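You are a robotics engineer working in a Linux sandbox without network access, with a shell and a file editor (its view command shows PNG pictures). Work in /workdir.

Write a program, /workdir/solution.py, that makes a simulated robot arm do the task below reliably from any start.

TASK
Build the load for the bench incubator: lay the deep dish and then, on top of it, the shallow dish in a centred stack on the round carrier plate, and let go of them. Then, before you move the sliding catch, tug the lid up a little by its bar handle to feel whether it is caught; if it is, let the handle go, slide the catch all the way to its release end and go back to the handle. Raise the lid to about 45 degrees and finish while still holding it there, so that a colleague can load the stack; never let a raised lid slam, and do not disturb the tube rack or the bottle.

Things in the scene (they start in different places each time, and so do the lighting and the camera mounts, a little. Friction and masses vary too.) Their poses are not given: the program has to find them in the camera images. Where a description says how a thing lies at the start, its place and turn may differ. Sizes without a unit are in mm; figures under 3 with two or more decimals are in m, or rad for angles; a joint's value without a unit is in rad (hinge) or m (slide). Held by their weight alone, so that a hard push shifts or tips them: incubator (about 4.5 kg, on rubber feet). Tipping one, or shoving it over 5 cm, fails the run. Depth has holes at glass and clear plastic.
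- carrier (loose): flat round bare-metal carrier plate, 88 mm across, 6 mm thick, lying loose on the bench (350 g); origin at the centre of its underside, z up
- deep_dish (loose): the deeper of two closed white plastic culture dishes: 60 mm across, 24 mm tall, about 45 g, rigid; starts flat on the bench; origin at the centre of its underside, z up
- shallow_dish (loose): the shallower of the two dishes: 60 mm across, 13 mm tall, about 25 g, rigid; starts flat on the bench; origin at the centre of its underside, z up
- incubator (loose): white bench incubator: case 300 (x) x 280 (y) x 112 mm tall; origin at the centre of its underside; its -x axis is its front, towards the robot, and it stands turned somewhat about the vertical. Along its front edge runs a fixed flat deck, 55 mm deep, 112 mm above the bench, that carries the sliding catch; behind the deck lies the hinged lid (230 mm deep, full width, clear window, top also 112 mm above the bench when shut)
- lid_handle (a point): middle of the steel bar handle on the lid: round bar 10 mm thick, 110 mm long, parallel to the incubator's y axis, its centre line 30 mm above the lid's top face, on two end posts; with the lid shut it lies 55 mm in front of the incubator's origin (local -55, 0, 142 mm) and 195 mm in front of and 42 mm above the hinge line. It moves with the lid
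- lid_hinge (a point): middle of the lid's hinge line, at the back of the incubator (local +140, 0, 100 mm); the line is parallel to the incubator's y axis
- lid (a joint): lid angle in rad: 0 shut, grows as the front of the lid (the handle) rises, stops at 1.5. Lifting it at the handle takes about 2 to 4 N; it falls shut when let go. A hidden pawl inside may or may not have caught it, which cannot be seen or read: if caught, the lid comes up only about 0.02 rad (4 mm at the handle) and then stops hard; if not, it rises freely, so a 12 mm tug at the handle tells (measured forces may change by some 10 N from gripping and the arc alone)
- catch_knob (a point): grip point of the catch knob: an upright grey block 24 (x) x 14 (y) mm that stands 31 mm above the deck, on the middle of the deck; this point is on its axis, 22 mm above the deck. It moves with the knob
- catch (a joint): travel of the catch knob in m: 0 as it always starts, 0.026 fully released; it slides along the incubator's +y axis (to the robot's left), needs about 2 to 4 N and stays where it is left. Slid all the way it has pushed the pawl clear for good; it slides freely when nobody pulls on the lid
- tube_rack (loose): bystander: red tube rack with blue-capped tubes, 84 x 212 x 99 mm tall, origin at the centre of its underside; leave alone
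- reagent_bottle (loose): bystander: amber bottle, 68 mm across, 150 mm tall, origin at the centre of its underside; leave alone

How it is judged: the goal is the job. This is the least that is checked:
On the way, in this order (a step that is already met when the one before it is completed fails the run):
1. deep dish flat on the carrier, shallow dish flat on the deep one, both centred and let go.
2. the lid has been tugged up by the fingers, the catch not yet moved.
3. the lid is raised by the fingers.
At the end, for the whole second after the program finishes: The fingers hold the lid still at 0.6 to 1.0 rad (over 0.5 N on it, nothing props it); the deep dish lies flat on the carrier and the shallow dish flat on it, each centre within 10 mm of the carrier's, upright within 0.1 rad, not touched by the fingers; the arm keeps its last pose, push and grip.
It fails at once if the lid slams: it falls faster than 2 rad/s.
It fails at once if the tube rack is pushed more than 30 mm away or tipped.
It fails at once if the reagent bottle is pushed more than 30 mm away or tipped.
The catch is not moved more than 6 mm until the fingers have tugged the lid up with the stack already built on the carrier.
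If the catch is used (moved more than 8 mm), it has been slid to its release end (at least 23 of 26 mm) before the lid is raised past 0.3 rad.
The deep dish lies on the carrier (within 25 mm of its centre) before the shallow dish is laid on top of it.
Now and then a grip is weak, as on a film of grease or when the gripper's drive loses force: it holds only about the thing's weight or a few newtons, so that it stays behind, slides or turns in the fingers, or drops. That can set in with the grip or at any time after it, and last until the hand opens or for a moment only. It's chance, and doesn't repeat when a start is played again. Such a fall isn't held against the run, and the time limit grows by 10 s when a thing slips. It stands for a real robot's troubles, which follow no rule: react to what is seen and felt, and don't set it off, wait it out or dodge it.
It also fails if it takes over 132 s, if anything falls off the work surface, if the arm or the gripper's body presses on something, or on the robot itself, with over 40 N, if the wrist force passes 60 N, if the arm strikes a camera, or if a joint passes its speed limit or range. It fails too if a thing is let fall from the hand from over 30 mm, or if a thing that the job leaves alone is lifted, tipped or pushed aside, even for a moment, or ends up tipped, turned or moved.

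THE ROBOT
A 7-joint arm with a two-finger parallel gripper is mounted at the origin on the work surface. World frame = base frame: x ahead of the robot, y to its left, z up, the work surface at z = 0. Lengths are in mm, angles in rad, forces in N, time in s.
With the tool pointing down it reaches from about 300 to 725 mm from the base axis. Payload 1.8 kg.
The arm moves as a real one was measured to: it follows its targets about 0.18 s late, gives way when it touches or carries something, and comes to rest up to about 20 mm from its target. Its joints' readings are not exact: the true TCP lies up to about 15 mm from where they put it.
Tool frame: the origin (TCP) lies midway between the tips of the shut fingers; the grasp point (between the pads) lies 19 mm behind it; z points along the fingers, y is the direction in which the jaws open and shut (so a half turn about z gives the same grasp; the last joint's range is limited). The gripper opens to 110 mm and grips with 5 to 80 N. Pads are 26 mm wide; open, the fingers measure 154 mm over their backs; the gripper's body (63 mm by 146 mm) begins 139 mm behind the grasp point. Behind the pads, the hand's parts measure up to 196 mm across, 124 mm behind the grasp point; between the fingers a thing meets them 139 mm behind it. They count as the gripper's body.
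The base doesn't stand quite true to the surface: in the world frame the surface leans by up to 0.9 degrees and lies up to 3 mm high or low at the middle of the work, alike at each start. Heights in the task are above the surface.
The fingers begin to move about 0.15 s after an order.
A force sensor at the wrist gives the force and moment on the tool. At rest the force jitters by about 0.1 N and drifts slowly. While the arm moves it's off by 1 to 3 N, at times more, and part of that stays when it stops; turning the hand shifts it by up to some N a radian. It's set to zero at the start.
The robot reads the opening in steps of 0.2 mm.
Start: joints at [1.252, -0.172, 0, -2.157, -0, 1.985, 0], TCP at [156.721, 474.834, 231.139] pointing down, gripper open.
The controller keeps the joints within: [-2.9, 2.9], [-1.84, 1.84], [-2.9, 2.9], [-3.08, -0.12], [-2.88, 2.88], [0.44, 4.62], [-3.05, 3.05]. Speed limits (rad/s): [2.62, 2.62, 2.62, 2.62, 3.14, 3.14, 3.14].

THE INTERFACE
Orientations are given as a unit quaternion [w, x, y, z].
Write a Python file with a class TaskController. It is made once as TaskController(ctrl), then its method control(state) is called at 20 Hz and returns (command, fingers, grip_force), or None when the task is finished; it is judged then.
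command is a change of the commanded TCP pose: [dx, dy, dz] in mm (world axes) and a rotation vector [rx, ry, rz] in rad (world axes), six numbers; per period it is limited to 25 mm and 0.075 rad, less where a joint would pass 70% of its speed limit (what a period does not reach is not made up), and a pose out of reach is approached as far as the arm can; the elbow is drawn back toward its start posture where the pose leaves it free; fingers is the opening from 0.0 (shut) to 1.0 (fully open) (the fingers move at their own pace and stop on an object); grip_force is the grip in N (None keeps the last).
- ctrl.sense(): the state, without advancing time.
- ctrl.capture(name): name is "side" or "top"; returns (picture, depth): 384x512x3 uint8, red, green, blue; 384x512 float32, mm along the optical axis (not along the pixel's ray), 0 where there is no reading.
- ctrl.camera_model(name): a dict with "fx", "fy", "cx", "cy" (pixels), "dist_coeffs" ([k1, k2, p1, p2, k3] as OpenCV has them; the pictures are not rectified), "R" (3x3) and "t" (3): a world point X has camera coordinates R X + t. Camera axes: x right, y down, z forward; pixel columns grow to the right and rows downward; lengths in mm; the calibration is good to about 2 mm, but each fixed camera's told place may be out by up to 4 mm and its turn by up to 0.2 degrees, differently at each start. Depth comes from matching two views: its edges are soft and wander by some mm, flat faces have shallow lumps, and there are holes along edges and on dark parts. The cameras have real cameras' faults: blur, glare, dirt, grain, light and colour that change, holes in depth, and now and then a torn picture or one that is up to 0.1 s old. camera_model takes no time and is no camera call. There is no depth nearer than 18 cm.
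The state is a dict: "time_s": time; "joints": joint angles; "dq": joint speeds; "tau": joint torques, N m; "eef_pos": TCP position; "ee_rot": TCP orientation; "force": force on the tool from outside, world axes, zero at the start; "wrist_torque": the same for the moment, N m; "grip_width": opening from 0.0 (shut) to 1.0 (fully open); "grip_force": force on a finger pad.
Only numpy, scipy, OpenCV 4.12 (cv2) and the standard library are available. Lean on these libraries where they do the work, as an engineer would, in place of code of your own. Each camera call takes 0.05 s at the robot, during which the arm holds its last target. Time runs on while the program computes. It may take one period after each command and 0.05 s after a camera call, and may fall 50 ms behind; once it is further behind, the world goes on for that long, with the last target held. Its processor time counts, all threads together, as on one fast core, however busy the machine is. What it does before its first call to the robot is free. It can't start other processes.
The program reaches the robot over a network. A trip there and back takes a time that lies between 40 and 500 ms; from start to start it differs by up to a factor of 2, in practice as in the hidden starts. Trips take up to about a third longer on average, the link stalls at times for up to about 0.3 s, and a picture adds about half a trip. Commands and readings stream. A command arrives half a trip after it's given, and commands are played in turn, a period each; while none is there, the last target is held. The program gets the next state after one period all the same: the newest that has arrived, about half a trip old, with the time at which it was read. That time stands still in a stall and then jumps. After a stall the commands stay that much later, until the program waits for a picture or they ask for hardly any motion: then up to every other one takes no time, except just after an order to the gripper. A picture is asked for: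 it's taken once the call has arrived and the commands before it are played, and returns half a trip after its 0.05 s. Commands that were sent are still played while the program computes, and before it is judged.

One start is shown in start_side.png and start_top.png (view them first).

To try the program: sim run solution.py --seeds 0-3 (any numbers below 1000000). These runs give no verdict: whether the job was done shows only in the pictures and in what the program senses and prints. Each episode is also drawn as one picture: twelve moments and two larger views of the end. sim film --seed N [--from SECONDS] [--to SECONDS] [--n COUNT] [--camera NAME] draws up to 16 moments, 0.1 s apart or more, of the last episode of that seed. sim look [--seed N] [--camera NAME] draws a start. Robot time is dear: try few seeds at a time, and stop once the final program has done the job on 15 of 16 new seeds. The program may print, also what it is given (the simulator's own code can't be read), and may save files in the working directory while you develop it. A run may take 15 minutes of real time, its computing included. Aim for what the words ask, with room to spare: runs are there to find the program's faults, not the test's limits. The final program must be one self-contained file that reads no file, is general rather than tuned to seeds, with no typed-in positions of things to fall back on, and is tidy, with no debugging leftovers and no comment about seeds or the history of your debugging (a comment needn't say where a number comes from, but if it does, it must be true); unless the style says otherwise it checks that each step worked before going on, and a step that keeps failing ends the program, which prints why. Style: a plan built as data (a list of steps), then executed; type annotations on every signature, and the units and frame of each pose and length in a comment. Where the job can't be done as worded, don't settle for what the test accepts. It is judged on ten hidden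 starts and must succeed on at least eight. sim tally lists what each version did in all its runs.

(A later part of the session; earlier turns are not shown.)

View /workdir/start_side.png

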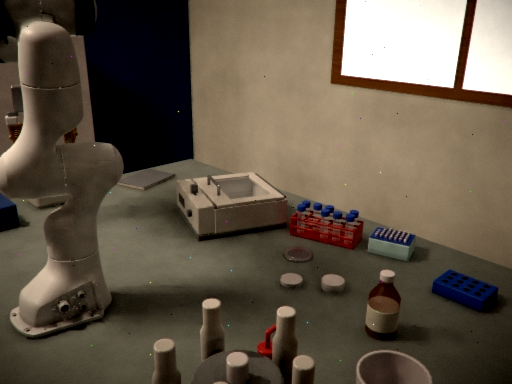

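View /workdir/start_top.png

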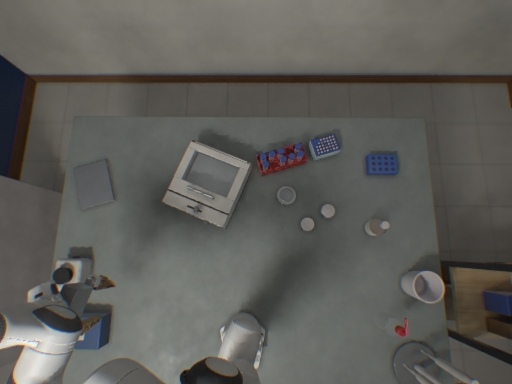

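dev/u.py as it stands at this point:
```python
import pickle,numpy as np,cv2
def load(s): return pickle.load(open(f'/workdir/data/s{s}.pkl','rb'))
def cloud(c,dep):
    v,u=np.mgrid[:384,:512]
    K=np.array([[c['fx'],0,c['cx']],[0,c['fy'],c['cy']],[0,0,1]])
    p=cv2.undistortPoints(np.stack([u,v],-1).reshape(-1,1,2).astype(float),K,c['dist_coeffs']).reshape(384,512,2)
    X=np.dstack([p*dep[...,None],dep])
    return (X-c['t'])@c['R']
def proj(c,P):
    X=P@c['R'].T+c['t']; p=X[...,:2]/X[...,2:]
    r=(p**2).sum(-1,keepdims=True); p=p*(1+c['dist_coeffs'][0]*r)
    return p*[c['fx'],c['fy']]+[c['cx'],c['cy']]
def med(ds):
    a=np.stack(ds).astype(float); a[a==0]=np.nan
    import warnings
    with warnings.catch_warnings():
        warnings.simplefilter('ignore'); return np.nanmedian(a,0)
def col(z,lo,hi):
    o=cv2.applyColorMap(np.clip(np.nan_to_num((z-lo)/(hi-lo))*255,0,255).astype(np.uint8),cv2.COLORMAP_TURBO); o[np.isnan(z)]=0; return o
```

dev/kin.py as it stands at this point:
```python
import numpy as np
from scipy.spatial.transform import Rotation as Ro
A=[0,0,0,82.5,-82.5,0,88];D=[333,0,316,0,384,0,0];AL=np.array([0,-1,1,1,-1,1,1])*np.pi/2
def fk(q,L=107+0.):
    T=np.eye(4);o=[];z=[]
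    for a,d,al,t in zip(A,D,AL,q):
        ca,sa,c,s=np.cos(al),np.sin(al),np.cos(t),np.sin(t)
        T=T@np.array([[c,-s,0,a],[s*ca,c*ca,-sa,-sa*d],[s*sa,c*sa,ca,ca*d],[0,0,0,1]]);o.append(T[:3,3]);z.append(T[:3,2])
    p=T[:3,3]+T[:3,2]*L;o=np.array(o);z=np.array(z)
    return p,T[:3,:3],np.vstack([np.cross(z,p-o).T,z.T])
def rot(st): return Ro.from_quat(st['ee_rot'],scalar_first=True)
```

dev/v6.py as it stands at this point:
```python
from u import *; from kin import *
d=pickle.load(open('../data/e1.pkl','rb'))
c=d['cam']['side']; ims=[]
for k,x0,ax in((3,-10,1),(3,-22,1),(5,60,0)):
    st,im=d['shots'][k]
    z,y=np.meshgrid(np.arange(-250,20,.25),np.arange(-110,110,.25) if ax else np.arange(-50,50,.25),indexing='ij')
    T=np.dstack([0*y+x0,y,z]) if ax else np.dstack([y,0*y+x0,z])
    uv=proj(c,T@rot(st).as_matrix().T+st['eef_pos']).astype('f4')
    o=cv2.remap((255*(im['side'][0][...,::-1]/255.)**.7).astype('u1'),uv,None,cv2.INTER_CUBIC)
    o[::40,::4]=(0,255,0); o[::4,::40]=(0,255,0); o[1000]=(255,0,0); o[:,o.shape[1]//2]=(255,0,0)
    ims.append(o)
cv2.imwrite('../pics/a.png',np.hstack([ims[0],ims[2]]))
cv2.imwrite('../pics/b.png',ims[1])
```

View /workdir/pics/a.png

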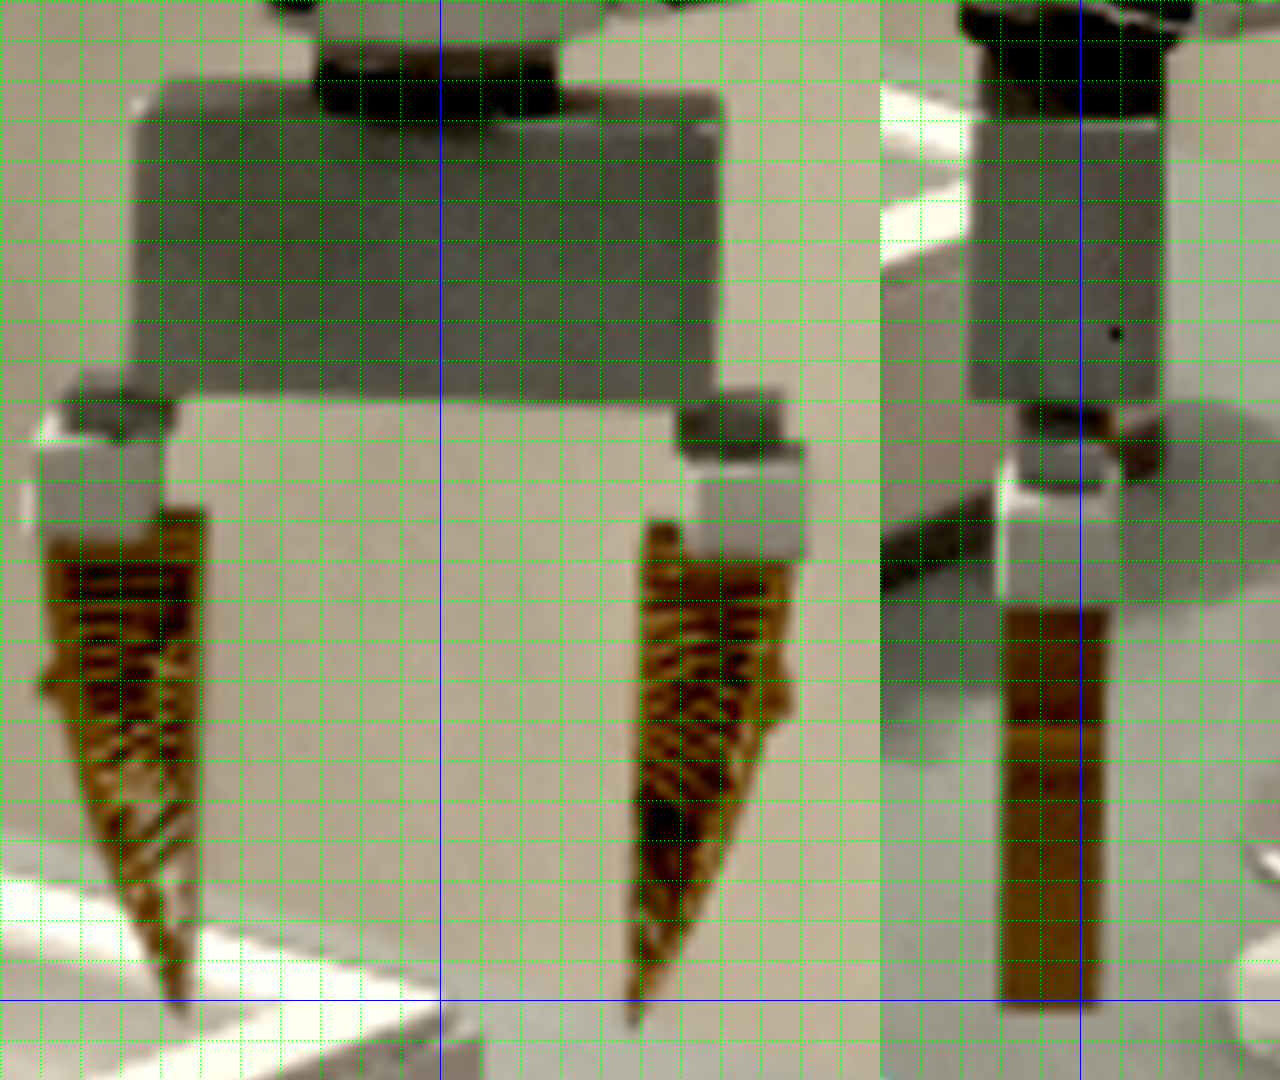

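```bash
cd /workdir/dev; cat > part1.py <<'E'
"""Stack two culture dishes on a carrier plate, then open an incubator's lid and hold it.

Units: mm, rad, N and s; image positions in pixels.
Frames:
  world     the robot's base frame as the top camera sees it. The side camera is registered to
            it, and the arm's readings are corrected to it by looking at the hand.
  reading   the base frame as the arm's joint readings have it.
  tool      origin between the fingertips, z along the fingers, y along the jaws' travel.
  case      the incubator's: origin at the centre of its underside, -x its front, z up.
A "height" is measured from the bench, which is not quite the world's z = 0.
"""
from __future__ import annotations

from collections import deque
from dataclasses import dataclass, replace
from functools import partial
from typing import Any, Callable, Generator, Sequence

import cv2
import numpy as np
from scipy import ndimage
from scipy.spatial import ConvexHull
from scipy.spatial.transform import Rotation

cv2.setNumThreads(1)

Array = np.ndarray
Motion = Generator[Array, None, Any]  # yields one six-number arm command per period

PERIOD = 0.05                         # s
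UP = np.array([0.0, 0.0, 1.0])        # world


@dataclass(frozen=True)
class Disc:
    """A flat round thing."""
    name: str
    radius: float     # mm
    thickness: float  # mm


CARRIER = Disc("carrier", 44.0, 6.0)
DEEP = Disc("deep dish", 30.0, 24.0)
SHALLOW = Disc("shallow dish", 30.0, 13.0)

CASE_SIZE = np.array([300.0, 280.0, 112.0])   # mm, case frame
HANDLE = np.array([-55.0, 0.0, 142.0])        # mm, case frame, lid shut
HINGE = np.array([140.0, 0.0, 100.0])         # mm, case frame
KNOB = np.array([-122.5, 0.0, 134.0])         # mm, case frame; its y is measured in the picture
KNOB_SIZE = np.array([24.0, 14.0, 31.0])      # mm, case frame
BAR_THICKNESS = 10.0                          # mm
BOTTLE_RADIUS, BOTTLE_HEIGHT = 34.0, 150.0    # mm

JAW_TRAVEL = 110.0                            # mm
PAD_WIDTH = 26.0                              # mm, tool x
BODY_HALF = np.array([25.0, 73.0])            # mm, tool x and y, as it shows in the pictures
BODY_Z = (-230.0, -158.0)                     # mm, tool z
# Side outlines as (mm outward from the pad's face, mm along tool z), read off the pictures.
FINGER = np.array([[0, 0], [2, 0], [22, -45], [33, -80], [39, -118], [0, -120]], float)
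FINGER_MOUNT = np.array([[11, -117], [42, -117], [42, -139], [11, -139]], float)

CELL = 2.0                                    # mm, grid of the height map
GRID_X = np.arange(200.0, 950.0, CELL)        # mm, world: the bench in and around the arm's reach
GRID_Y = np.arange(-650.0, 650.0, CELL)
GRID = np.stack(np.meshgrid(GRID_X, GRID_Y, indexing="ij"), axis=-1)


class StepFailed(Exception):
    """A step did not work; the message says why."""


# ---------------------------------------------------------------------------------- geometry

def pointing_down(yaw: float) -> Rotation:
    """Tool orientation with the fingers straight down and tool x at `yaw` (rad, world)."""
    return Rotation.from_euler("xz", [np.pi, yaw])


def wrap(angle: float, period: float = 2 * np.pi) -> float:
    """The angle (rad) brought into +-period/2."""
    return (angle + period / 2) % period - period / 2


def box(low: Sequence[float], high: Sequence[float]) -> Array:
    """Corners (mm) of an axis-parallel box."""
    return np.stack(np.meshgrid(*zip(low, high)), axis=-1).reshape(-1, 3)


def cylinder(disc: Disc, top: Array) -> Array:
    """Rim points (mm, world) of a level disc whose top face is centred on `top` (mm, world)."""
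    a = np.linspace(0, 2 * np.pi, 36, endpoint=False)
    rim = top + disc.radius * np.column_stack([np.cos(a), np.sin(a), np.zeros_like(a)])
    return np.vstack([rim, rim - disc.thickness * UP])


def hand_parts(opening: float) -> list[Array]:
    """Corners (mm, tool) of the hand's convex parts, the body first; `opening` in mm."""
    parts = [box([*-BODY_HALF, BODY_Z[0]], [*BODY_HALF, BODY_Z[1]])]
    for outline, half_width in ((FINGER, PAD_WIDTH / 2), (FINGER_MOUNT, PAD_WIDTH / 2 + 2)):
        for side in (-1, 1):
            parts.append(np.array([[x, side * (opening / 2 + y), z]
                                   for x in (-half_width, half_width) for y, z in outline]))
    return parts


@dataclass(frozen=True)
class Bench:
    """The bench's plane: z = slope . (x, y) + level, in mm, world."""
    slope: Array
    level: float

    def z(self, xy: Array) -> Array:
        return xy[..., :2] @ self.slope + self.level

    def height(self, points: Array) -> Array:
        return points[..., 2] - self.z(points)

    def point(self, xy: Array, height: float | Array) -> Array:
        """The point(s) (mm, world) `height` mm above the bench at `xy` (mm, world)."""
        return np.concatenate([xy[..., :2], (self.z(xy) + height)[..., None]], axis=-1)


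@dataclass(frozen=True)
class Incubator:
    origin: Array      # mm, world
    turn: Rotation     # case frame to world
    knob_y: float      # mm, case frame

    @property
    def yaw(self) -> float:
        return float(self.turn.as_euler("ZYX")[0])

    def point(self, local: Array) -> Array:
        """From mm in the case frame to mm in the world."""
        return self.origin + self.turn.apply(local)

    def local(self, points: Array) -> Array:
        """From mm in the world to mm in the case frame."""
        return self.turn.apply(points - self.origin, inverse=True)


# ---------------------------------------------------------------------------------- cameras

class Camera:
    """A fixed camera; a world point X (mm) has camera coordinates R X + t."""

    def __init__(self, name: str, model: dict[str, Any]) -> None:
        self.name = name
        self.R, self.t = np.array(model["R"], float), np.array(model["t"], float)
        self.K = np.array([[model["fx"], 0, model["cx"]], [0, model["fy"], model["cy"]], [0, 0, 1]])
        self.distortion = np.array(model["dist_coeffs"], float)
        pixels = np.stack(np.meshgrid(np.arange(512.0), np.arange(384.0)), axis=-1)
        flat = cv2.undistortPoints(pixels.reshape(-1, 1, 2), self.K, self.distortion)
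        # World direction of each pixel, in mm per mm of depth.
        self.rays = np.dstack([flat.reshape(384, 512, 2), np.ones((384, 512))]) @ self.R

    @property
    def place(self) -> Array:
        """mm, world."""
        return -self.R.T @ self.t

    def project(self, points: Array) -> Array:
        """Pixels (column, row) of points (mm, world)."""
        local = points @ self.R.T + self.t
        x, y = local[..., 0] / local[..., 2], local[..., 1] / local[..., 2]
        k1, k2, p1, p2, k3 = self.distortion
        r2 = x * x + y * y
        gain = 1 + r2 * (k1 + r2 * (k2 + r2 * k3))
        bent = np.stack([x * gain + 2 * p1 * x * y + p2 * (r2 + 2 * x * x),
                         y * gain + 2 * p2 * x * y + p1 * (r2 + 2 * y * y)], axis=-1)
        return bent * np.diag(self.K)[:2] + self.K[:2, 2]

    def shifted(self, point: Array, pixels: Array, depth: float = 0.0) -> Array:
        """The point (mm, world) moved by `pixels` in the picture and by `depth` mm of depth."""
        local = self.R @ point + self.t
        local[:2] += pixels * local[2] / np.diag(self.K)[:2]
        return self.R.T @ (local * (1 + depth / local[2]) - self.t)

    def at_z(self, point: Array, z: float) -> Array:
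        """Where the line of sight through `point` (mm, world) has the world z given (mm)."""
        ray = point - self.place
        return self.place + ray * (z - self.place[2]) / ray[2]


class View:
    """One or more pictures of a still scene, merged."""

    def __init__(self, camera: Camera, shots: Sequence[tuple[Array, Array]]) -> None:
        self.camera = camera
        pictures = np.stack([picture for picture, _ in shots]).astype(np.float32)
        depths = np.stack([depth for _, depth in shots])
        readings = np.count_nonzero(depths, axis=0)
        self.depth = np.where(readings > 0, depths.sum(axis=0) / np.maximum(readings, 1), np.nan)
        picture = np.median(pictures, axis=0) if len(shots) > 2 else pictures.mean(axis=0)
        tone = cv2.GaussianBlur(np.sqrt(picture + 4), (0, 0), 0.6)
        self.gradient = [cv2.Scharr(tone, -1, *order, scale=1 / 32) for order in ((1, 0), (0, 1))]

    @property
    def points(self) -> Array:
        """The point (mm, world) seen in each pixel; NaN where there is no depth."""
        return self.camera.place + self.camera.rays * self.depth[..., None]

    def outline(self, parts: Sequence[Array]) -> tuple[Array, Array]:
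        """Pixels along the joint silhouette of convex parts (corners in mm, world), and normals."""
        hulls = [cv2.convexHull(self.camera.project(part).astype(np.float32))[:, 0] for part in parts]
        spots, normals = [], []
        for hull in hulls:
            sides = np.roll(hull, -1, axis=0) - hull
            lengths = np.linalg.norm(sides, axis=1)
            ends = np.cumsum(lengths)
            for along in np.arange(0.5, ends[-1], max(1.5, ends[-1] / 120)):
                i = int(np.searchsorted(ends, along))
                tangent = sides[i] / lengths[i]
                spot = hull[i] + tangent * (along - ends[i] + lengths[i])
                if all(cv2.pointPolygonTest(other, tuple(map(float, spot)), True) < -0.5
                       for other in hulls if other is not hull):
                    spots.append(spot)
                    normals.append([tangent[1], -tangent[0]])
        return np.array(spots, np.float32), np.array(normals, np.float32)

    def match(self, parts: Sequence[Array], pivot: Array, reach: float,
              max_roll: float = 0.0) -> tuple[Array, float, float]:
        """Lay the parts' silhouette on the picture's edges.

        Searches shifts up to `reach` pixels and rolls up to `max_roll` rad about `pivot` (mm, world).
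        Returns the shift (pixels), the roll (rad, about the line of sight) and the match's
        contrast: its edge strength over that of a typical wrong place.
        """
        spots, normals = self.outline(parts)
        lever = (spots - self.camera.project(pivot))[:, ::-1] * [-1, 1]

        def strengths(trials: Array) -> Array:
            at = (spots + trials[:, None, :2] + trials[:, None, 2:] * lever).astype(np.float32)
            across = sum(cv2.remap(g, at, None, cv2.INTER_LINEAR) * normals[:, [axis]]
                         for axis, g in enumerate(self.gradient))
            return (np.einsum("ijk,ijk->ij", across, across) ** 0.35).mean(axis=1)

        def grid(shift: float, shifts: int, roll: float) -> Array:
            line = np.linspace(-shift, shift, shifts)
            return box3(line, line, np.linspace(-roll, roll, 5 if roll else 1))

        trials = grid(reach, 2 * int(np.ceil(reach)) + 1, max_roll)
        scores = strengths(trials)
        typical = float(np.median(scores))
        for shrink in (1.0, 0.4, 0.15):
            trials = trials[scores.argmax()] + grid(0.8 * shrink, 5, 0.4 * max_roll * shrink)
            scores = strengths(trials)
        best = trials[scores.argmax()]
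        return best[:2], float(best[2]), float(scores.max()) / typical

    def depth_excess(self, part: Array) -> float:
        """How much farther (mm) a convex part (corners in mm, world) is seen; NaN if unseen."""
        mask = np.zeros(self.depth.shape, np.uint8)
        cv2.fillConvexPoly(mask, cv2.convexHull(self.camera.project(part).round().astype(np.int32)), 1)
        inside = cv2.erode(mask, np.ones((7, 7), np.uint8)) > 0
        faces = ConvexHull(part).equations
        outside = faces[:, :3] @ self.camera.place + faces[:, 3]
        closing = -self.camera.rays[inside] @ faces[outside > 0, :3].T
        excess = self.depth[inside] - (outside[outside > 0] / closing).max(axis=1)
        excess = excess[np.abs(excess) < 35]
        return float(np.median(excess)) if len(excess) > 60 else np.nan


def box3(*lines: Array) -> Array:
    """All combinations of the lines' values, one to a row."""
    return np.stack(np.meshgrid(*lines), axis=-1).reshape(-1, len(lines))


# ---------------------------------------------------------------------------------- perception

def find_bench(view: View) -> Bench:
    """Fit a plane to what lies near the world's z = 0."""
    p = view.points[::2, ::2].reshape(-1, 3)
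    p = p[(p[:, 0] > GRID_X[0]) & (p[:, 0] < GRID_X[-1]) & (np.abs(p[:, 1]) < GRID_Y[-1])
          & (np.abs(p[:, 2]) < 25)]
    if len(p) < 1000:
        raise StepFailed("the bench is not seen")
    terms = np.column_stack([p[:, :2], np.ones(len(p))])
    near = np.ones(len(p), bool)
    for band in (8, 5, 4, 4):
        fit = np.linalg.lstsq(terms[near], p[near, 2], rcond=None)[0]
        near = np.abs(terms @ fit - p[:, 2]) < band
    return Bench(fit[:2], float(fit[2]))


def find_discs(view: View, bench: Bench, radius: float, low: float, high: float) -> list[Array]:
    """Top-face centres (mm, world) of flat discs of this radius, `low` to `high` mm up; best first."""
    camera = view.camera
    seen = bench.height(view.points).astype(np.float32)
    holes = np.isnan(seen)
    seen[holes] = cv2.medianBlur(np.nan_to_num(seen), 5)[holes]
    grid = bench.point(GRID[::2, ::2], 0.0)
    heights = np.clip(cv2.remap(seen, camera.project(grid).astype(np.float32), None, cv2.INTER_LINEAR), -10, 80)

    y, x = np.mgrid[-15:16, -15:16] * 2 * CELL
    r, sector = np.hypot(x, y), (np.arctan2(y, x) // (np.pi / 4)) % 8

    def mean(image: Array, where: Array) -> Array:
        return cv2.filter2D(image, -1, (where / where.sum()).astype(np.float32))

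    face = r < radius - 7
    top = mean(heights, face)
    rough = np.sqrt(np.maximum(mean(heights ** 2, face) - top ** 2, 0))
    around = (r > radius + 5) & (r < radius + 15)
    drops = np.sort([top - mean(heights, around & (sector == k)) for k in range(8)], axis=0)
    score = np.where((top > low) & (top < high) & (rough < 3.5), drops[2] - rough / 2, 0)
    peaks = np.argwhere((score > 0.5 * low) & (score == ndimage.maximum_filter(score, 11)))
    peaks = sorted(map(tuple, peaks), key=lambda cell: -score[cell] / top[cell])
    return [camera.at_z(grid[cell], grid[cell][2] + top[cell]) for cell in peaks]


def centre_disc(view: View, disc: Disc, top: Array) -> tuple[Array, float]:
    """Refine a top-face centre (mm, world) on the picture's edges; also the match's contrast."""
    pixels, _, contrast = view.match([cylinder(replace(disc, thickness=0.0), top)], top, 3)
    return view.camera.at_z(view.camera.shifted(top, pixels), top[2]), contrast


def find_incubator(view: View, bench: Bench) -> Incubator:
    """Find the case by its flat top, its front by the handle, and the knob on its deck."""
    points = view.points
    heights = bench.height(points)
    level = (np.abs(heights - CASE_SIZE[2]) < 7).astype(np.uint8)
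    level = cv2.morphologyEx(level, cv2.MORPH_OPEN, np.ones((2, 2), np.uint8))
    labels, count = ndimage.label(cv2.dilate(level, np.ones((5, 5), np.uint8)))
    if count == 0:
        raise StepFailed("the incubator is not seen")
    face = points[(labels == np.bincount(labels[level > 0]).argmax()) & (level > 0)]
    face = face[np.abs(bench.height(face) - CASE_SIZE[2]) < 7]
    centre, size, degrees = cv2.minAreaRect(face[:, :2].astype(np.float32))
    if np.abs(np.sort(size) - np.sort(CASE_SIZE[:2])).max() > 25:
        raise StepFailed("nothing of the incubator's size is seen")
    lean = Rotation.from_rotvec([bench.slope[1], -bench.slope[0], 0])
    raised = points[(heights > HANDLE[2] - 10) & (heights < HANDLE[2] + 15)]

    def placed(xy: Array, yaw: float) -> Incubator:
        return Incubator(bench.point(xy, 0.0), lean * Rotation.from_euler("z", yaw), 0.0)

    def near(case: Incubator, spot: Array, half: Sequence[float]) -> Array:
        local = case.local(raised)
        return local[(np.abs(local - spot)[:, :2] < half).all(axis=1)]

    case = max((placed(np.array(centre), np.radians(degrees + 90 * k)) for k in range(4)),
               key=lambda c: len(near(c, HANDLE, (15, 65))))
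    rim = case.point(box([*-CASE_SIZE[:2] / 2, CASE_SIZE[2]], [*CASE_SIZE[:2] / 2, CASE_SIZE[2]]))
    middle = rim.mean(axis=0)
    pixels, roll, _ = view.match([rim], middle, 2, 0.03)
    moved = view.camera.at_z(view.camera.shifted(middle, pixels), middle[2]) - middle
    case = placed(case.origin + moved, case.yaw - roll)
    bar, knob = near(case, HANDLE, (15, 65)), near(case, KNOB, (22, 50))
    if len(bar) < 15 or len(knob) < 4:
        raise StepFailed("the incubator's handle or catch is not seen")
    DBG.append((bar.mean(0), knob.mean(0), len(bar), len(knob), pixels, roll, size))
    return replace(case, knob_y=float(knob[:, 1].mean()))


def register(view: View, bench: Bench, parts: Sequence[Array]) -> None:
    """Shift the view's camera so that it sees these parts (mm, world) and the bench where they are."""
    camera = view.camera
    middle = np.vstack(parts).mean(axis=0)
    pixels, _, contrast = view.match(parts, middle, 5)
    DBG.append((pixels, contrast))
    if contrast < 1.2:
        raise StepFailed("the two cameras' pictures cannot be matched")
    camera.t = camera.t + camera.R @ (camera.shifted(middle, pixels) - middle)
    points = view.points
    heights = bench.height(points)
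    around = (np.linalg.norm(points[..., :2] - middle[:2], axis=-1) < 220) & (np.abs(heights) < 10)
    seen = camera.at_z(middle, middle[2] + np.median(heights[around]))
    camera.t = camera.t + camera.R @ (seen - middle)
    DBG.append(seen-middle)


def find_hand(view: View, tcp: Array, turn: Rotation, opening: float) -> tuple[Array, Rotation] | None:
    """The TCP (mm, world) and the tool's orientation as seen, from a guess of both; None if unclear."""
    camera = view.camera
    parts = [tcp + turn.apply(part) for part in hand_parts(opening)]
    middle = tcp + turn.apply([0, 0, BODY_Z[1] / 2])
    pixels, roll, contrast = view.match(parts, middle, 8, 0.05)
    sight = (middle - camera.place) / np.linalg.norm(middle - camera.place)
    rolled = Rotation.from_rotvec(roll * sight)
    excess = view.depth_excess(camera.shifted(middle, pixels) + rolled.apply(parts[0] - middle))
    DBG.append((pixels, roll, contrast, excess))
    if contrast < 1.3 or np.isnan(excess):
        return None
    return camera.shifted(middle, pixels, excess) + rolled.apply(tcp - middle), rolled * turn

DBG = []
E
cat > t1.py <<'E'
from u import *; from kin import rot; from part1 import *; import time
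np.set_printoptions(suppress=True,precision=2,linewidth=220)
def draw(view,im,parts,c,sz=(130,100),k=4):
    sp,_=view.outline(parts); cu=view.camera.project(c)
    M=np.array([[k,0,sz[0]*k/2-k*cu[0]],[0,k,sz[1]*k/2-k*cu[1]]]); o=cv2.warpAffine((255*(im[...,::-1]/255.)**.7).astype('u1'),M,(sz[0]*k,sz[1]*k),flags=cv2.INTER_CUBIC)
    for p in sp: cv2.circle(o,tuple((M@np.r_[p,1]).round().astype(int).tolist()),1,(0,255,0),-1)
    return o
if __name__=='__main__':
  A=[];B=[]
  for s in range(8):
    d=load(s); print('seed',s)
    for sl in (slice(0,2),slice(2,4)):
        t0=time.process_time()
        top=View(Camera('top',d['cam']['top']),d['img']['top'][sl]); b=find_bench(top); DBG.clear()
        cs=find_discs(top,b,44,3.5,9); ds=find_discs(top,b,30,9,50)
        parts=[]
        for D,l in((CARRIER,cs),(DEEP,ds)):
            for p in l:
                h=b.height(p); DD=D if D is CARRIER else (DEEP if h>18.5 else SHALLOW)
                q,ct=centre_disc(top,DD,b.point(p,DD.thickness)); print('  ',DD.name,q,'h%.1f'%h,(q-p)[:2],'%.2f'%ct,end=';'); parts.append(cylinder(DD,q))
        inc=find_incubator(top,b); print('\n   inc',inc.origin,'%.3f'%inc.yaw,DBG[-1])
        side=View(Camera('side',d['cam']['side']),d['img']['side'][sl]); p0=side.camera.place
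        register(side,b,parts); print('   reg',side.camera.place-p0,DBG[-2:],time.process_time()-t0)
    A.append(draw(side,d['img']['side'][0][0],parts,np.vstack(parts).mean(0),(130,80)))
    B.append(draw(top,d['img']['top'][0][0],[inc.point(box([-150,-140,112],[150,140,112]))],inc.point(np.array([0,0,112.])),(100,100)))
  cv2.imwrite('../pics/a.png',np.vstack([np.hstack((A+A)[i*3:i*3+3]) for i in range(3)]))
  cv2.imwrite('../pics/b.png',np.vstack([np.hstack(B[i*4:i*4+4]) for i in range(2)]))
  d=pickle.load(open('../data/e1.pkl','rb')); cam=Camera('side',d['cam']['side']); A=[]
  for st,im in d['shots'][1:]:
    t0=time.process_time();v=View(cam,[im['side']]); w=st['grip_width']*110
    p,R=find_hand(v,st['eef_pos'],rot(st),w); print(st['eef_pos'],p-st['eef_pos'],DBG[-1],time.process_time()-t0)
    A.append(draw(v,im['side'][0],[p+R.apply(x) for x in hand_parts(w)],p+[0,0,110],(90,110)))
  cv2.imwrite('../pics/c.png',np.vstack([np.hstack((A+A)[i*4:i*4+4]) for i in range(2)]))
E
OMP_NUM_THREADS=1 python3 t1.py
```

View /workdir/pics/a.png

View /workdir/pics/b.png

View /workdir/pics/c.png

```text
seed 0
   carrier [ 569.29 -154.07    3.26] h5.7 [-1.48 -4.4 ] 2.11;   deep dish [ 432.81 -350.29   19.91] h24.0 [-0.73 -1.66] 2.35;   shallow dish [ 480.6  -214.68   10.02] h13.0 [-1.55 -2.1 ] 2.50;   shallow dish [569.55 634.23  17.85] h14.9 [ 4.7 -2.9] 1.35;   shallow dish [596.56 626.83  17.66] h14.6 [-15.77 -10.46] 1.23;
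   inc [557.14 216.73   0.84] 0.052 (array([-51.75,  -0.41, 141.08]), array([-121.79,  -16.35,  139.1 ]), 76, 24, array([-0.78, -0.1 ]), -0.0057, (292.5752258300781, 275.2994384765625))
   reg [7.64 6.96 3.83] [(array([-0.4 ,  2.34]), 1.4918203457417645), array([-4.76, -5.9 ,  3.27])] 0.18805668400000003
   carrier [ 569.43 -154.18    3.12] h6.1 [-1.28  3.43] 2.12;   deep dish [ 432.84 -350.4    19.81] h24.6 [-0.64  2.02] 2.37;   shallow dish [ 480.62 -214.97    9.96] h12.8 [-1.55 -2.37] 2.49;   shallow dish [569.49 633.88  17.85] h15.2 [ 4.69 -3.08] 1.36;   shallow dish [596.01 626.54  17.67] h15.7 [-12.1  -10.09] 1.22;
   inc [557.23 216.83   0.81] 0.051 (array([-51.94,   0.98, 140.96]), array([-122.78,  -15.69,  138.62]), 76, 23, array([-0.84,  0.3 ]), -0.0009, (295.8389587402344, 274.7171325683594))
   reg [7.42 6.18 4.  ] [(array([-0.5,  2.3]), 1.4980410422137906), array([-4.34, -5.38,  2.98])] 0.158591182
seed 1
   carrier [ 496.6  -145.84    0.56] h4.8 [ 1.37 -4.12] 2.24;   deep dish [ 565.82 -326.31   15.89] h24.5 [-4.67 -1.39] 2.37;   shallow dish [ 637.36 -236.91    5.56] h12.0 [-3.28  3.44] 2.62;   shallow dish [557.61 639.67  16.87] h15.2 [0.84 2.42] 1.32;
   inc [570.27 197.34  -1.65] 0.193 (array([-51.09,   1.55, 140.03]), array([-124.99,  -12.35,  139.72]), 68, 17, array([-1.  , -0.16]), -0.0051, (289.7929382324219, 271.634765625))
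   reg [-3.08 13.26  0.52] [(array([3.7, 1. ]), 1.6594624988962197), array([-4.13, -4.25,  2.77])] 0.15476143900000006
   carrier [ 496.74 -145.84    0.53] h4.8 [-2.46 -0.13] 2.24;   deep dish [ 565.73 -326.23   15.94] h24.8 [-4.67 -1.39] 2.36;   shallow dish [ 637.35 -236.66    5.66] h12.5 [-3.16 -0.33] 2.59;   shallow dish [557.6  639.5   16.89] h14.6 [4.67 1.93] 1.35;
   inc [570.08 197.35  -1.62] 0.193 (array([-51.03,   1.64, 140.31]), array([-124.27,  -12.05,  138.85]), 67, 19, array([-0.9,  0. ]), -0.010799999999999997, (292.5534973144531, 271.1962585449219))
   reg [-3.23 13.1   0.62] [(array([3.7, 1. ]), 1.6701694285432753), array([-3.98, -4.09,  2.67])] 0.1518625680000001
seed 2
   carrier [ 623.56 -130.71    6.52] h5.7 [-2.96 -1.06] 1.96;   shallow dish [ 664.84 -268.77   12.29] h13.0 [ 0.65 -5.  ] 2.66;   deep dish [ 376.94 -194.08   24.4 ] h24.5 [-1.58 -2.86] 2.46;   shallow dish [570.12 633.43  20.28] h14.4 [ 9.11 -4.49] 1.60;   shallow dish [634.05 653.86  20.17] h14.1 [ 5.76 15.79] 1.26;   shallow dish [584.82 639.13  20.21] h16.4 [-15.24   2.33] 1.23;
   inc [476.64 232.5    3.91] -0.167 (array([-54.47,  -0.16, 141.25]), array([-123.59,  -14.4 ,  137.95]), 79, 26, array([-1.16, -0.6 ]), 0.0075000000000000015, (271.17364501953125, 292.46771240234375))
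   reg [ 5.86 -0.14  0.16] [(array([-1.34,  0.5 ]), 1.5888278929726336), array([-2.13, -2.72,  1.44])] 0.16149281000000015
   carrier [ 623.58 -130.5     6.52] h6.2 [1.17 3.1 ] 1.93;   deep dish [ 376.93 -194.31   24.44] h23.9 [-1.64  0.9 ] 2.43;   shallow dish [ 665.   -268.82   12.3 ] h13.5 [-3.02 -1.18] 2.49;   shallow dish [569.92 634.51  20.15] h14.5 [ 4.99 -3.34] 1.54;   shallow dish [633.86 653.95  20.05] h13.8 [ 9.43 15.69] 1.23;
   inc [476.64 232.49   3.88] -0.165 (array([-54.48,   1.06, 141.51]), array([-124.32,  -14.68,  137.79]), 77, 26, array([-1.3 , -0.54]), 0.0015000000000000002, (271.13470458984375, 290.39666748046875))
   reg [ 5.46 -0.57  0.3 ] [(array([-1.34,  0.5 ]), 1.592397649556704), array([-1.84, -2.2 ,  1.26])] 0.162570522
seed 3
   carrier [441.17 -38.65   2.72] h6.0 [-2.22 -0.5 ] 2.03;   deep dish [ 565.7  -406.01   17.89] h24.1 [ 2.51 -2.56] 2.38;   shallow dish [ 497.41 -307.77    7.79] h14.2 [ 3.43 -0.5 ] 2.37;   shallow dish [612.83 637.19  13.24] h12.4 [-20.03  -1.72] 1.14;   shallow dish [553.81 618.84  13.53] h14.6 [ -7.33 -18.82] 1.48;
   inc [473.5  285.31  -1.34] 0.006 (array([-56.24,  -1.34, 140.45]), array([-126.03,  -18.06,  140.54]), 61, 19, array([-1.16, -0.84]), 0.016499999999999997, (288.3175964355469, 273.72454833984375))
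   reg [-4.04 -6.68  1.7 ] [(array([-0.4 , -0.44]), 1.5403144525183459), array([ 4.58,  5.38, -3.03])] 0.1617199629999999
   carrier [441.25 -38.73   2.86] h6.0 [ 5.81 -0.57] 2.09;   deep dish [ 565.71 -406.03   18.01] h24.0 [ 2.51 -2.56] 2.37;   shallow dish [ 497.22 -307.7     7.92] h13.6 [ 3.15 -0.32] 2.37;   shallow dish [604.85 632.33  13.19] h13.1 [-19.9   -6.15] 1.20;   shallow dish [553.74 619.14  13.48] h14.8 [ -7.34 -18.36] 1.46;
   inc [473.41 285.28  -1.3 ] 0.006 (array([-56.37,  -1.73, 140.66]), array([-125.54,  -18.31,  140.24]), 59, 20, array([-1.16, -1.24]), 0.0141, (292.1041564941406, 273.5157165527344))
   reg [-5.53 -8.71  2.21] [(array([-0.46, -0.6 ]), 1.5428732494575084), array([ 6.08,  7.15, -4.02])] 0.15629188199999988
seed 4
   carrier [ 481.08 -101.3     4.47] h6.4 [2.03 0.61] 2.06;   shallow dish [ 597.52 -229.35    9.76] h11.6 [ 0.34 -0.71] 2.57;   deep dish [ 402.41 -291.04   21.4 ] h24.6 [ 0.53 -1.19] 2.39;   shallow dish [633.57 632.78  16.62] h14.5 [13.38 -4.75] 1.24;   shallow dish [561.03 628.46  16.98] h14.8 [ 4.16 -8.87] 1.39;
   inc [573.87 219.92   0.52] 0.133 (array([-44.36,  -1.53, 140.4 ]), array([-116.49,  -13.01,  138.87]), 64, 23, array([-0.7 ,  1.54]), 0.0, (291.35064697265625, 273.84674072265625))
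   reg [3.8  3.38 1.02] [(array([-0.24,  0.9 ]), 1.8383858524837748), array([-2.42, -3.11,  1.74])] 0.151956137
   carrier [ 480.88 -101.      4.42] h6.3 [-2.16  0.91] 2.09;   shallow dish [ 597.51 -229.33    9.75] h12.4 [ 0.54 -0.79] 2.54;   deep dish [ 402.4  -291.14   21.39] h24.1 [-3.44 -1.2 ] 2.21;   shallow dish [637.36 634.02  16.38] h13.2 [ 8.91 -4.27] 1.18;   shallow dish [560.13 628.41  16.77] h15.3 [-0.59 -8.66] 1.42;
   inc [573.92 219.9    0.41] 0.132 (array([-44.39,  -1.94, 140.98]), array([-116.8 ,  -13.13,  139.56]), 61, 17, array([-0.94,  1.5 ]), -0.008099999999999998, (290.2306823730469, 271.182373046875))
   reg [2.91 3.34 0.87] [(array([-0.04,  0.78]), 1.889303806702272), array([-2.12, -2.73,  1.52])] 0.16165348200000018
seed 5
   carrier [ 544.39 -128.12    3.35] h5.8 [-2.46  5.52] 1.88;   shallow dish [ 581.09 -302.49    8.71] h12.7 [-0.04 -2.99] 2.50;   deep dish [ 479.61 -377.98   19.46] h23.2 [-1.02 -2.06] 2.29;   shallow dish [604.12 629.53  16.99] h14.8 [-8.15 -8.06] 1.28;   shallow dish [564.99 632.83  17.21] h15.9 [ 4.33 -4.09] 1.35;   deep dish [ 740.47 -575.     16.61] h33.9 [ 0.78 -7.4 ] 1.39;
   inc [539.72 240.96   0.75] 0.102 (array([-51.17,  -2.  , 140.33]), array([-121.69,  -14.41,  137.91]), 68, 20, array([-0.94,  0.1 ]), 0.0075000000000000015, (291.2494812011719, 273.9259338378906))
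   reg [ 2.91  5.25 -4.1 ] [(array([ 0.5 , -0.44]), 1.6472672415408003), array([-4.41, -4.43,  2.85])] 0.15689312999999983
   carrier [ 544.63 -128.06    3.42] h5.7 [1.74 1.61] 1.83;   shallow dish [ 581.32 -302.49    8.72] h12.9 [ 0.24 -3.03] 2.51;   deep dish [ 479.59 -378.12   19.47] h23.7 [-0.96 -2.33] 2.29;   shallow dish [604.05 629.5   17.07] h15.1 [-8.13 -7.88] 1.29;   shallow dish [564.8  632.77  17.29] h16.5 [ 4.27 -3.83] 1.35;
   inc [539.61 241.02   0.79] 0.100 (array([-51.14,  -1.53, 140.27]), array([-121.23,  -14.38,  137.97]), 71, 21, array([-1.,  0.]), 0.0126, (290.3107604980469, 275.3819885253906))
   reg [ 3.71  6.67 -4.37] [(array([ 0.46, -0.34]), 1.8808364515947917), array([-5.08, -5.84,  3.38])] 0.15278323000000027
seed 6
   carrier [600.31   5.7    3.37] h6.7 [-2.22 -3.79] 2.17;   deep dish [ 567.1  -360.24   19.55] h24.4 [-0.18 -3.71] 2.38;   shallow dish [ 417.32 -240.55    9.74] h13.5 [-1.73 -0.26] 2.46;   shallow dish [608.5  643.06  13.69] h14.9 [-0.14  5.86] 1.17;   shallow dish [562.1  631.81  13.9 ] h14.3 [ 8.69 -5.73] 1.40;
   inc [529.51 341.01  -0.59] -0.010 (array([-52.62,  -5.07, 141.49]), array([-122.07,  -14.67,  138.97]), 80, 24, array([-0.7,  0. ]), 0.0009000000000000002, (277.8310546875, 293.1711730957031))
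   reg [-1.08 -0.94 -3.24] [(array([ 0.06, -1.06]), 1.8617201277057536), array([ 0.09,  0.12, -0.06])] 0.15627929100000015
   carrier [600.46   5.87   3.33] h6.4 [1.84 0.34] 2.19;   deep dish [ 566.95 -360.16   19.51] h23.7 [-0.46  0.45] 2.36;   shallow dish [ 417.3  -240.52    9.7 ] h13.7 [-1.73 -0.26] 2.44;   shallow dish [562.54 629.86  13.83] h14.4 [ 5.19 -7.64] 1.42;   shallow dish [580.06 634.55  13.71] h14.8 [-8.84 -2.73] 1.22;   deep dish [ 742.46 -574.85   17.73] h34.5 [2.16 1.06] 1.35;
   inc [529.29 340.97  -0.64] -0.009 (array([-52.29,  -4.68, 141.04]), array([-123.03,  -15.18,  139.9 ]), 82, 25, array([-0.66,  0.  ]), 0.0006000000000000003, (277.7247009277344, 292.9512634277344))
   reg [-3.38 -2.96 -2.93] [(array([ 0.16, -1.4 ]), 1.6713963969435974), array([ 1.94,  2.1 , -1.27])] 0.1684077639999999
seed 7
   carrier [ 471.   -155.89    3.59] h5.6 [-0.18  1.75] 2.13;   deep dish [ 581.55 -381.64   19.73] h24.6 [-0.54 -1.79] 2.30;   shallow dish [ 437.78 -422.22    8.68] h12.6 [-0.72  0.23] 2.33;   shallow dish [605.16 625.54  16.24] h14.0 [-15.07 -12.21] 1.34;
   inc [509.76 234.01   0.43] 0.146 (array([-55.53,   0.72, 140.55]), array([-125.97,  -13.54,  138.38]), 71, 15, array([-0.76, -1.06]), 0.009600000000000001, (291.605712890625, 276.3019104003906))
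   reg [ 1.45 -4.55  1.46] [(array([-1.38,  0.16]), 1.551260698428504), array([ 1.67,  1.71, -1.16])] 0.15790345900000036
   carrier [ 471.05 -155.99    3.58] h5.4 [3.83 1.66] 2.13;   deep dish [ 581.35 -381.5    19.68] h24.2 [-0.84 -1.54] 2.32;   shallow dish [ 437.57 -422.23    8.61] h13.1 [-0.86  4.03] 2.36;   shallow dish [609.01 626.51  16.28] h12.8 [-15.51 -11.94] 1.30;   shallow dish [561.09 629.86  16.4 ] h15.2 [ 4.41 -7.15] 1.35;
   inc [509.75 234.12   0.45] 0.144 (array([-54.94,  -0.96, 140.1 ]), array([-125.81,  -14.11,  138.1 ]), 76, 17, array([-0.66, -1.06]), 0.004200000000000001, (291.3553466796875, 276.0266418457031))
   reg [ 1.6  -5.14  1.32] [(array([-1.4,  0.1]), 1.4236845552604254), array([ 1.72,  2.02, -1.18])] 0.1530562289999997
[430.21 147.15 226.78] [-6.59  9.56 -5.14] (array([-2.7 ,  1.52]), 0.034999999999999996, 2.171690349550307, 4.31181337747239) 0.04273552599999997
[560.05 199.04 222.08] [-6.9  10.19 -7.07] (array([-2.78,  2.  ]), 0.032999999999999995, 2.5081773626369723, 5.085152519327494) 0.029125601000000056
[520.66 -97.72 195.46] [-2.69 10.45 -6.99] (array([-2.4 ,  1.94]), 0.03350000000000001, 3.1705655220649267, 7.721025519924524) 0.03489075400000008
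[ 398.76 -196.91   56.26] [-2.86  7.55 -6.75] (array([-2.1,  1.9]), 0.02500000000000001, 2.474188769416232, 5.613571403634296) 0.03395447400000018
[ 397.21 -201.52   56.81] [-3.49  7.2  -4.21] (array([-2.24,  1.1 ]), 0.023500000000000007, 3.2306616571505318, 4.033058026981507) 0.020463448000000106
[399.23 -52.81  54.55] [-5.96  8.23 -4.87] (array([-2.52,  1.4 ]), 0.03650000000000001, 2.501227312264775, 3.5603181955734726) 0.02632233000000017
[397.61 -50.37   0.37] [-6.26  6.59 -5.61] (array([-2.36,  1.76]), 0.030500000000000013, 2.291783967202898, 2.513399028916865) 0.02754327099999987
```

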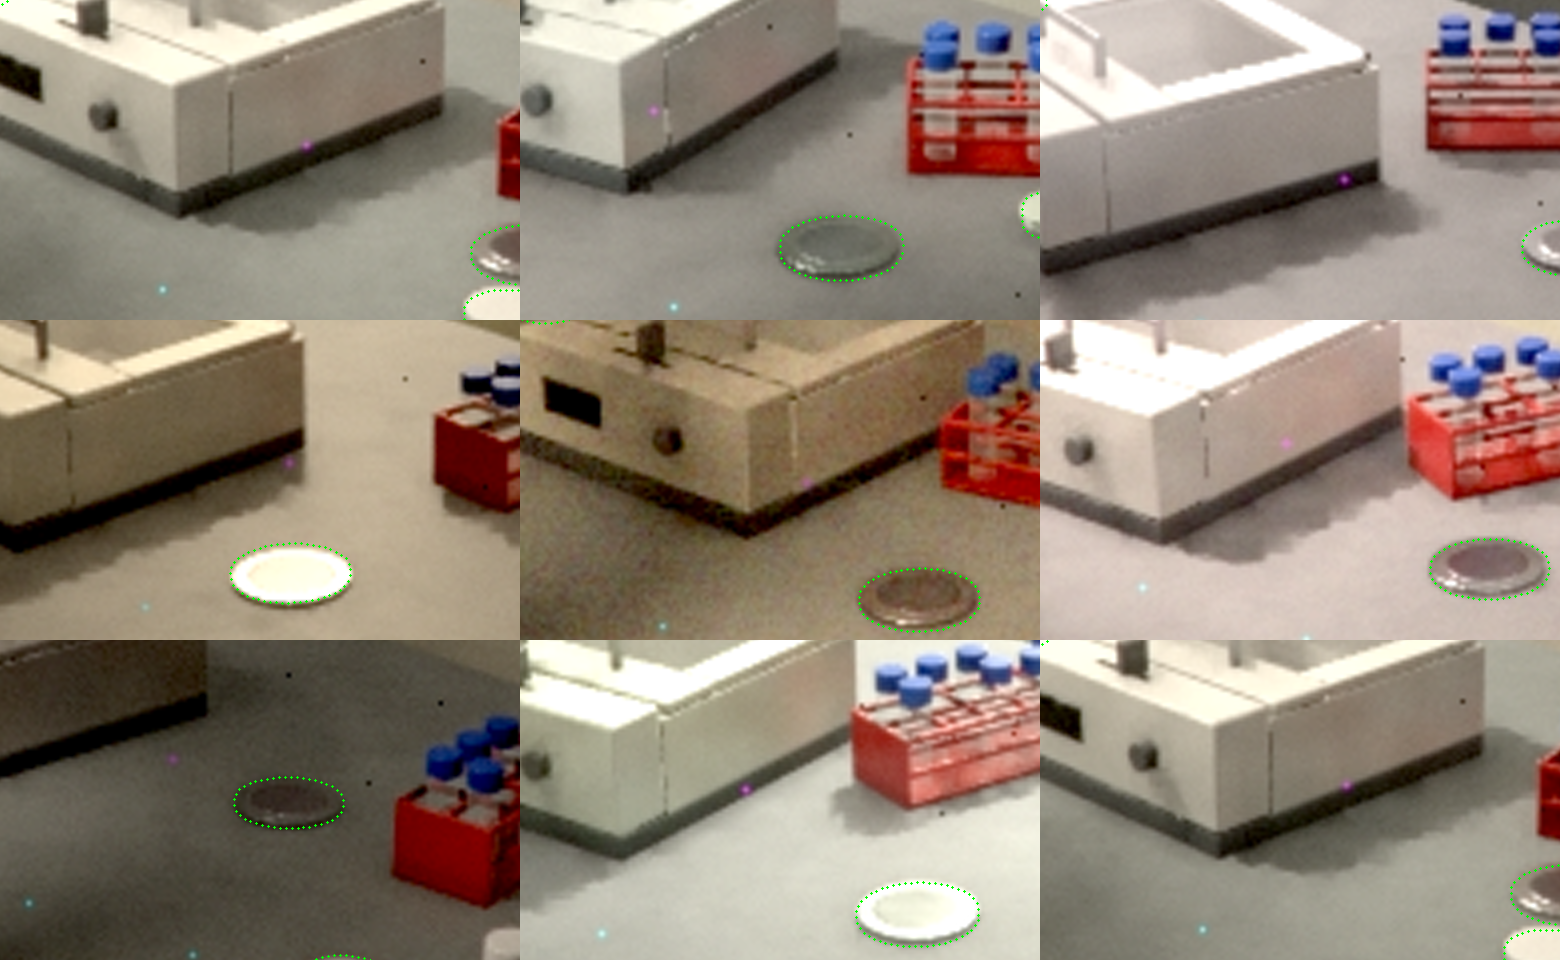

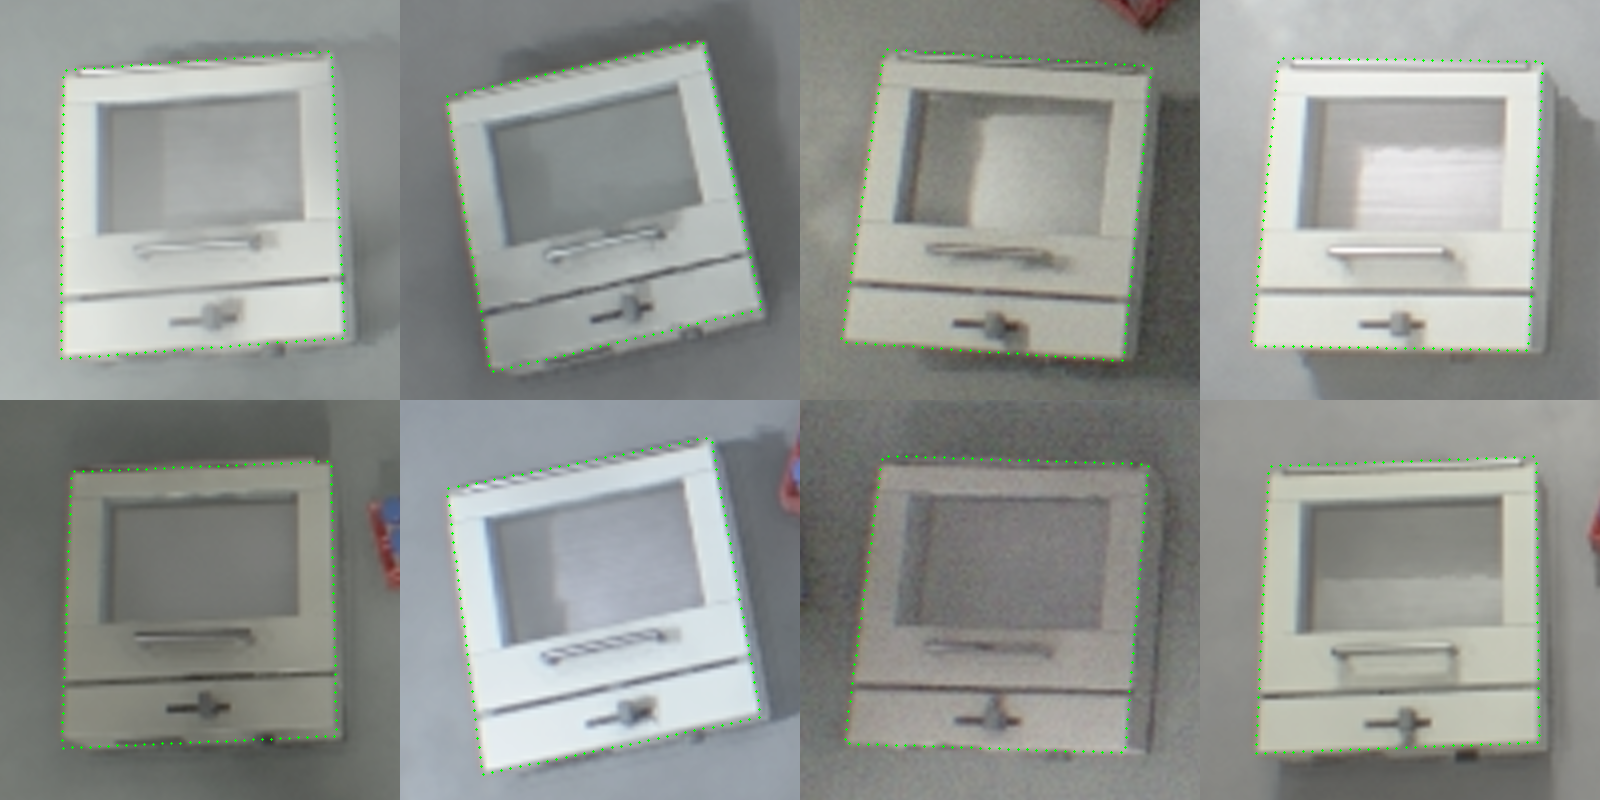

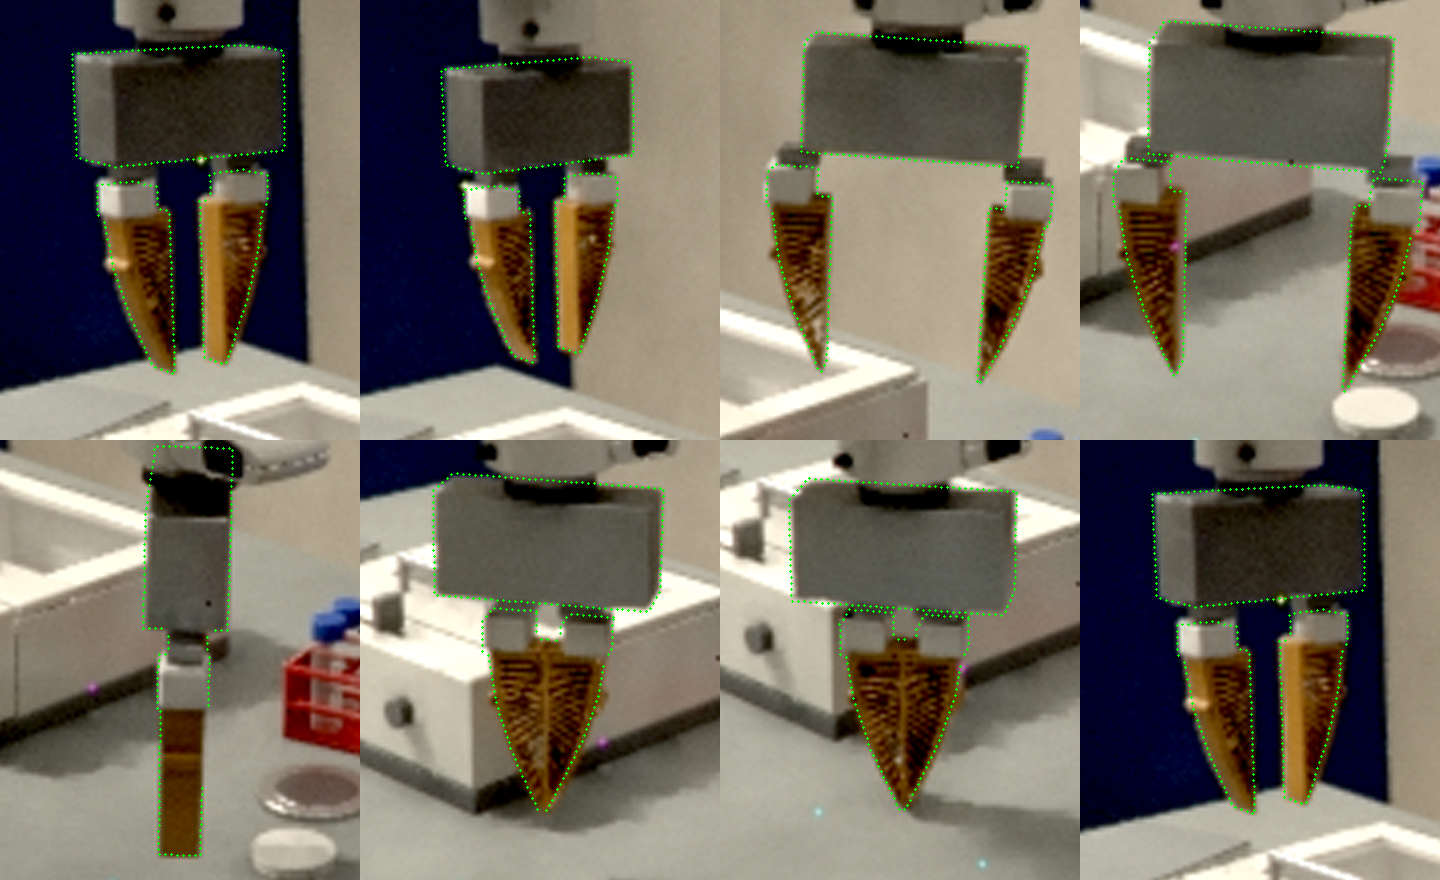

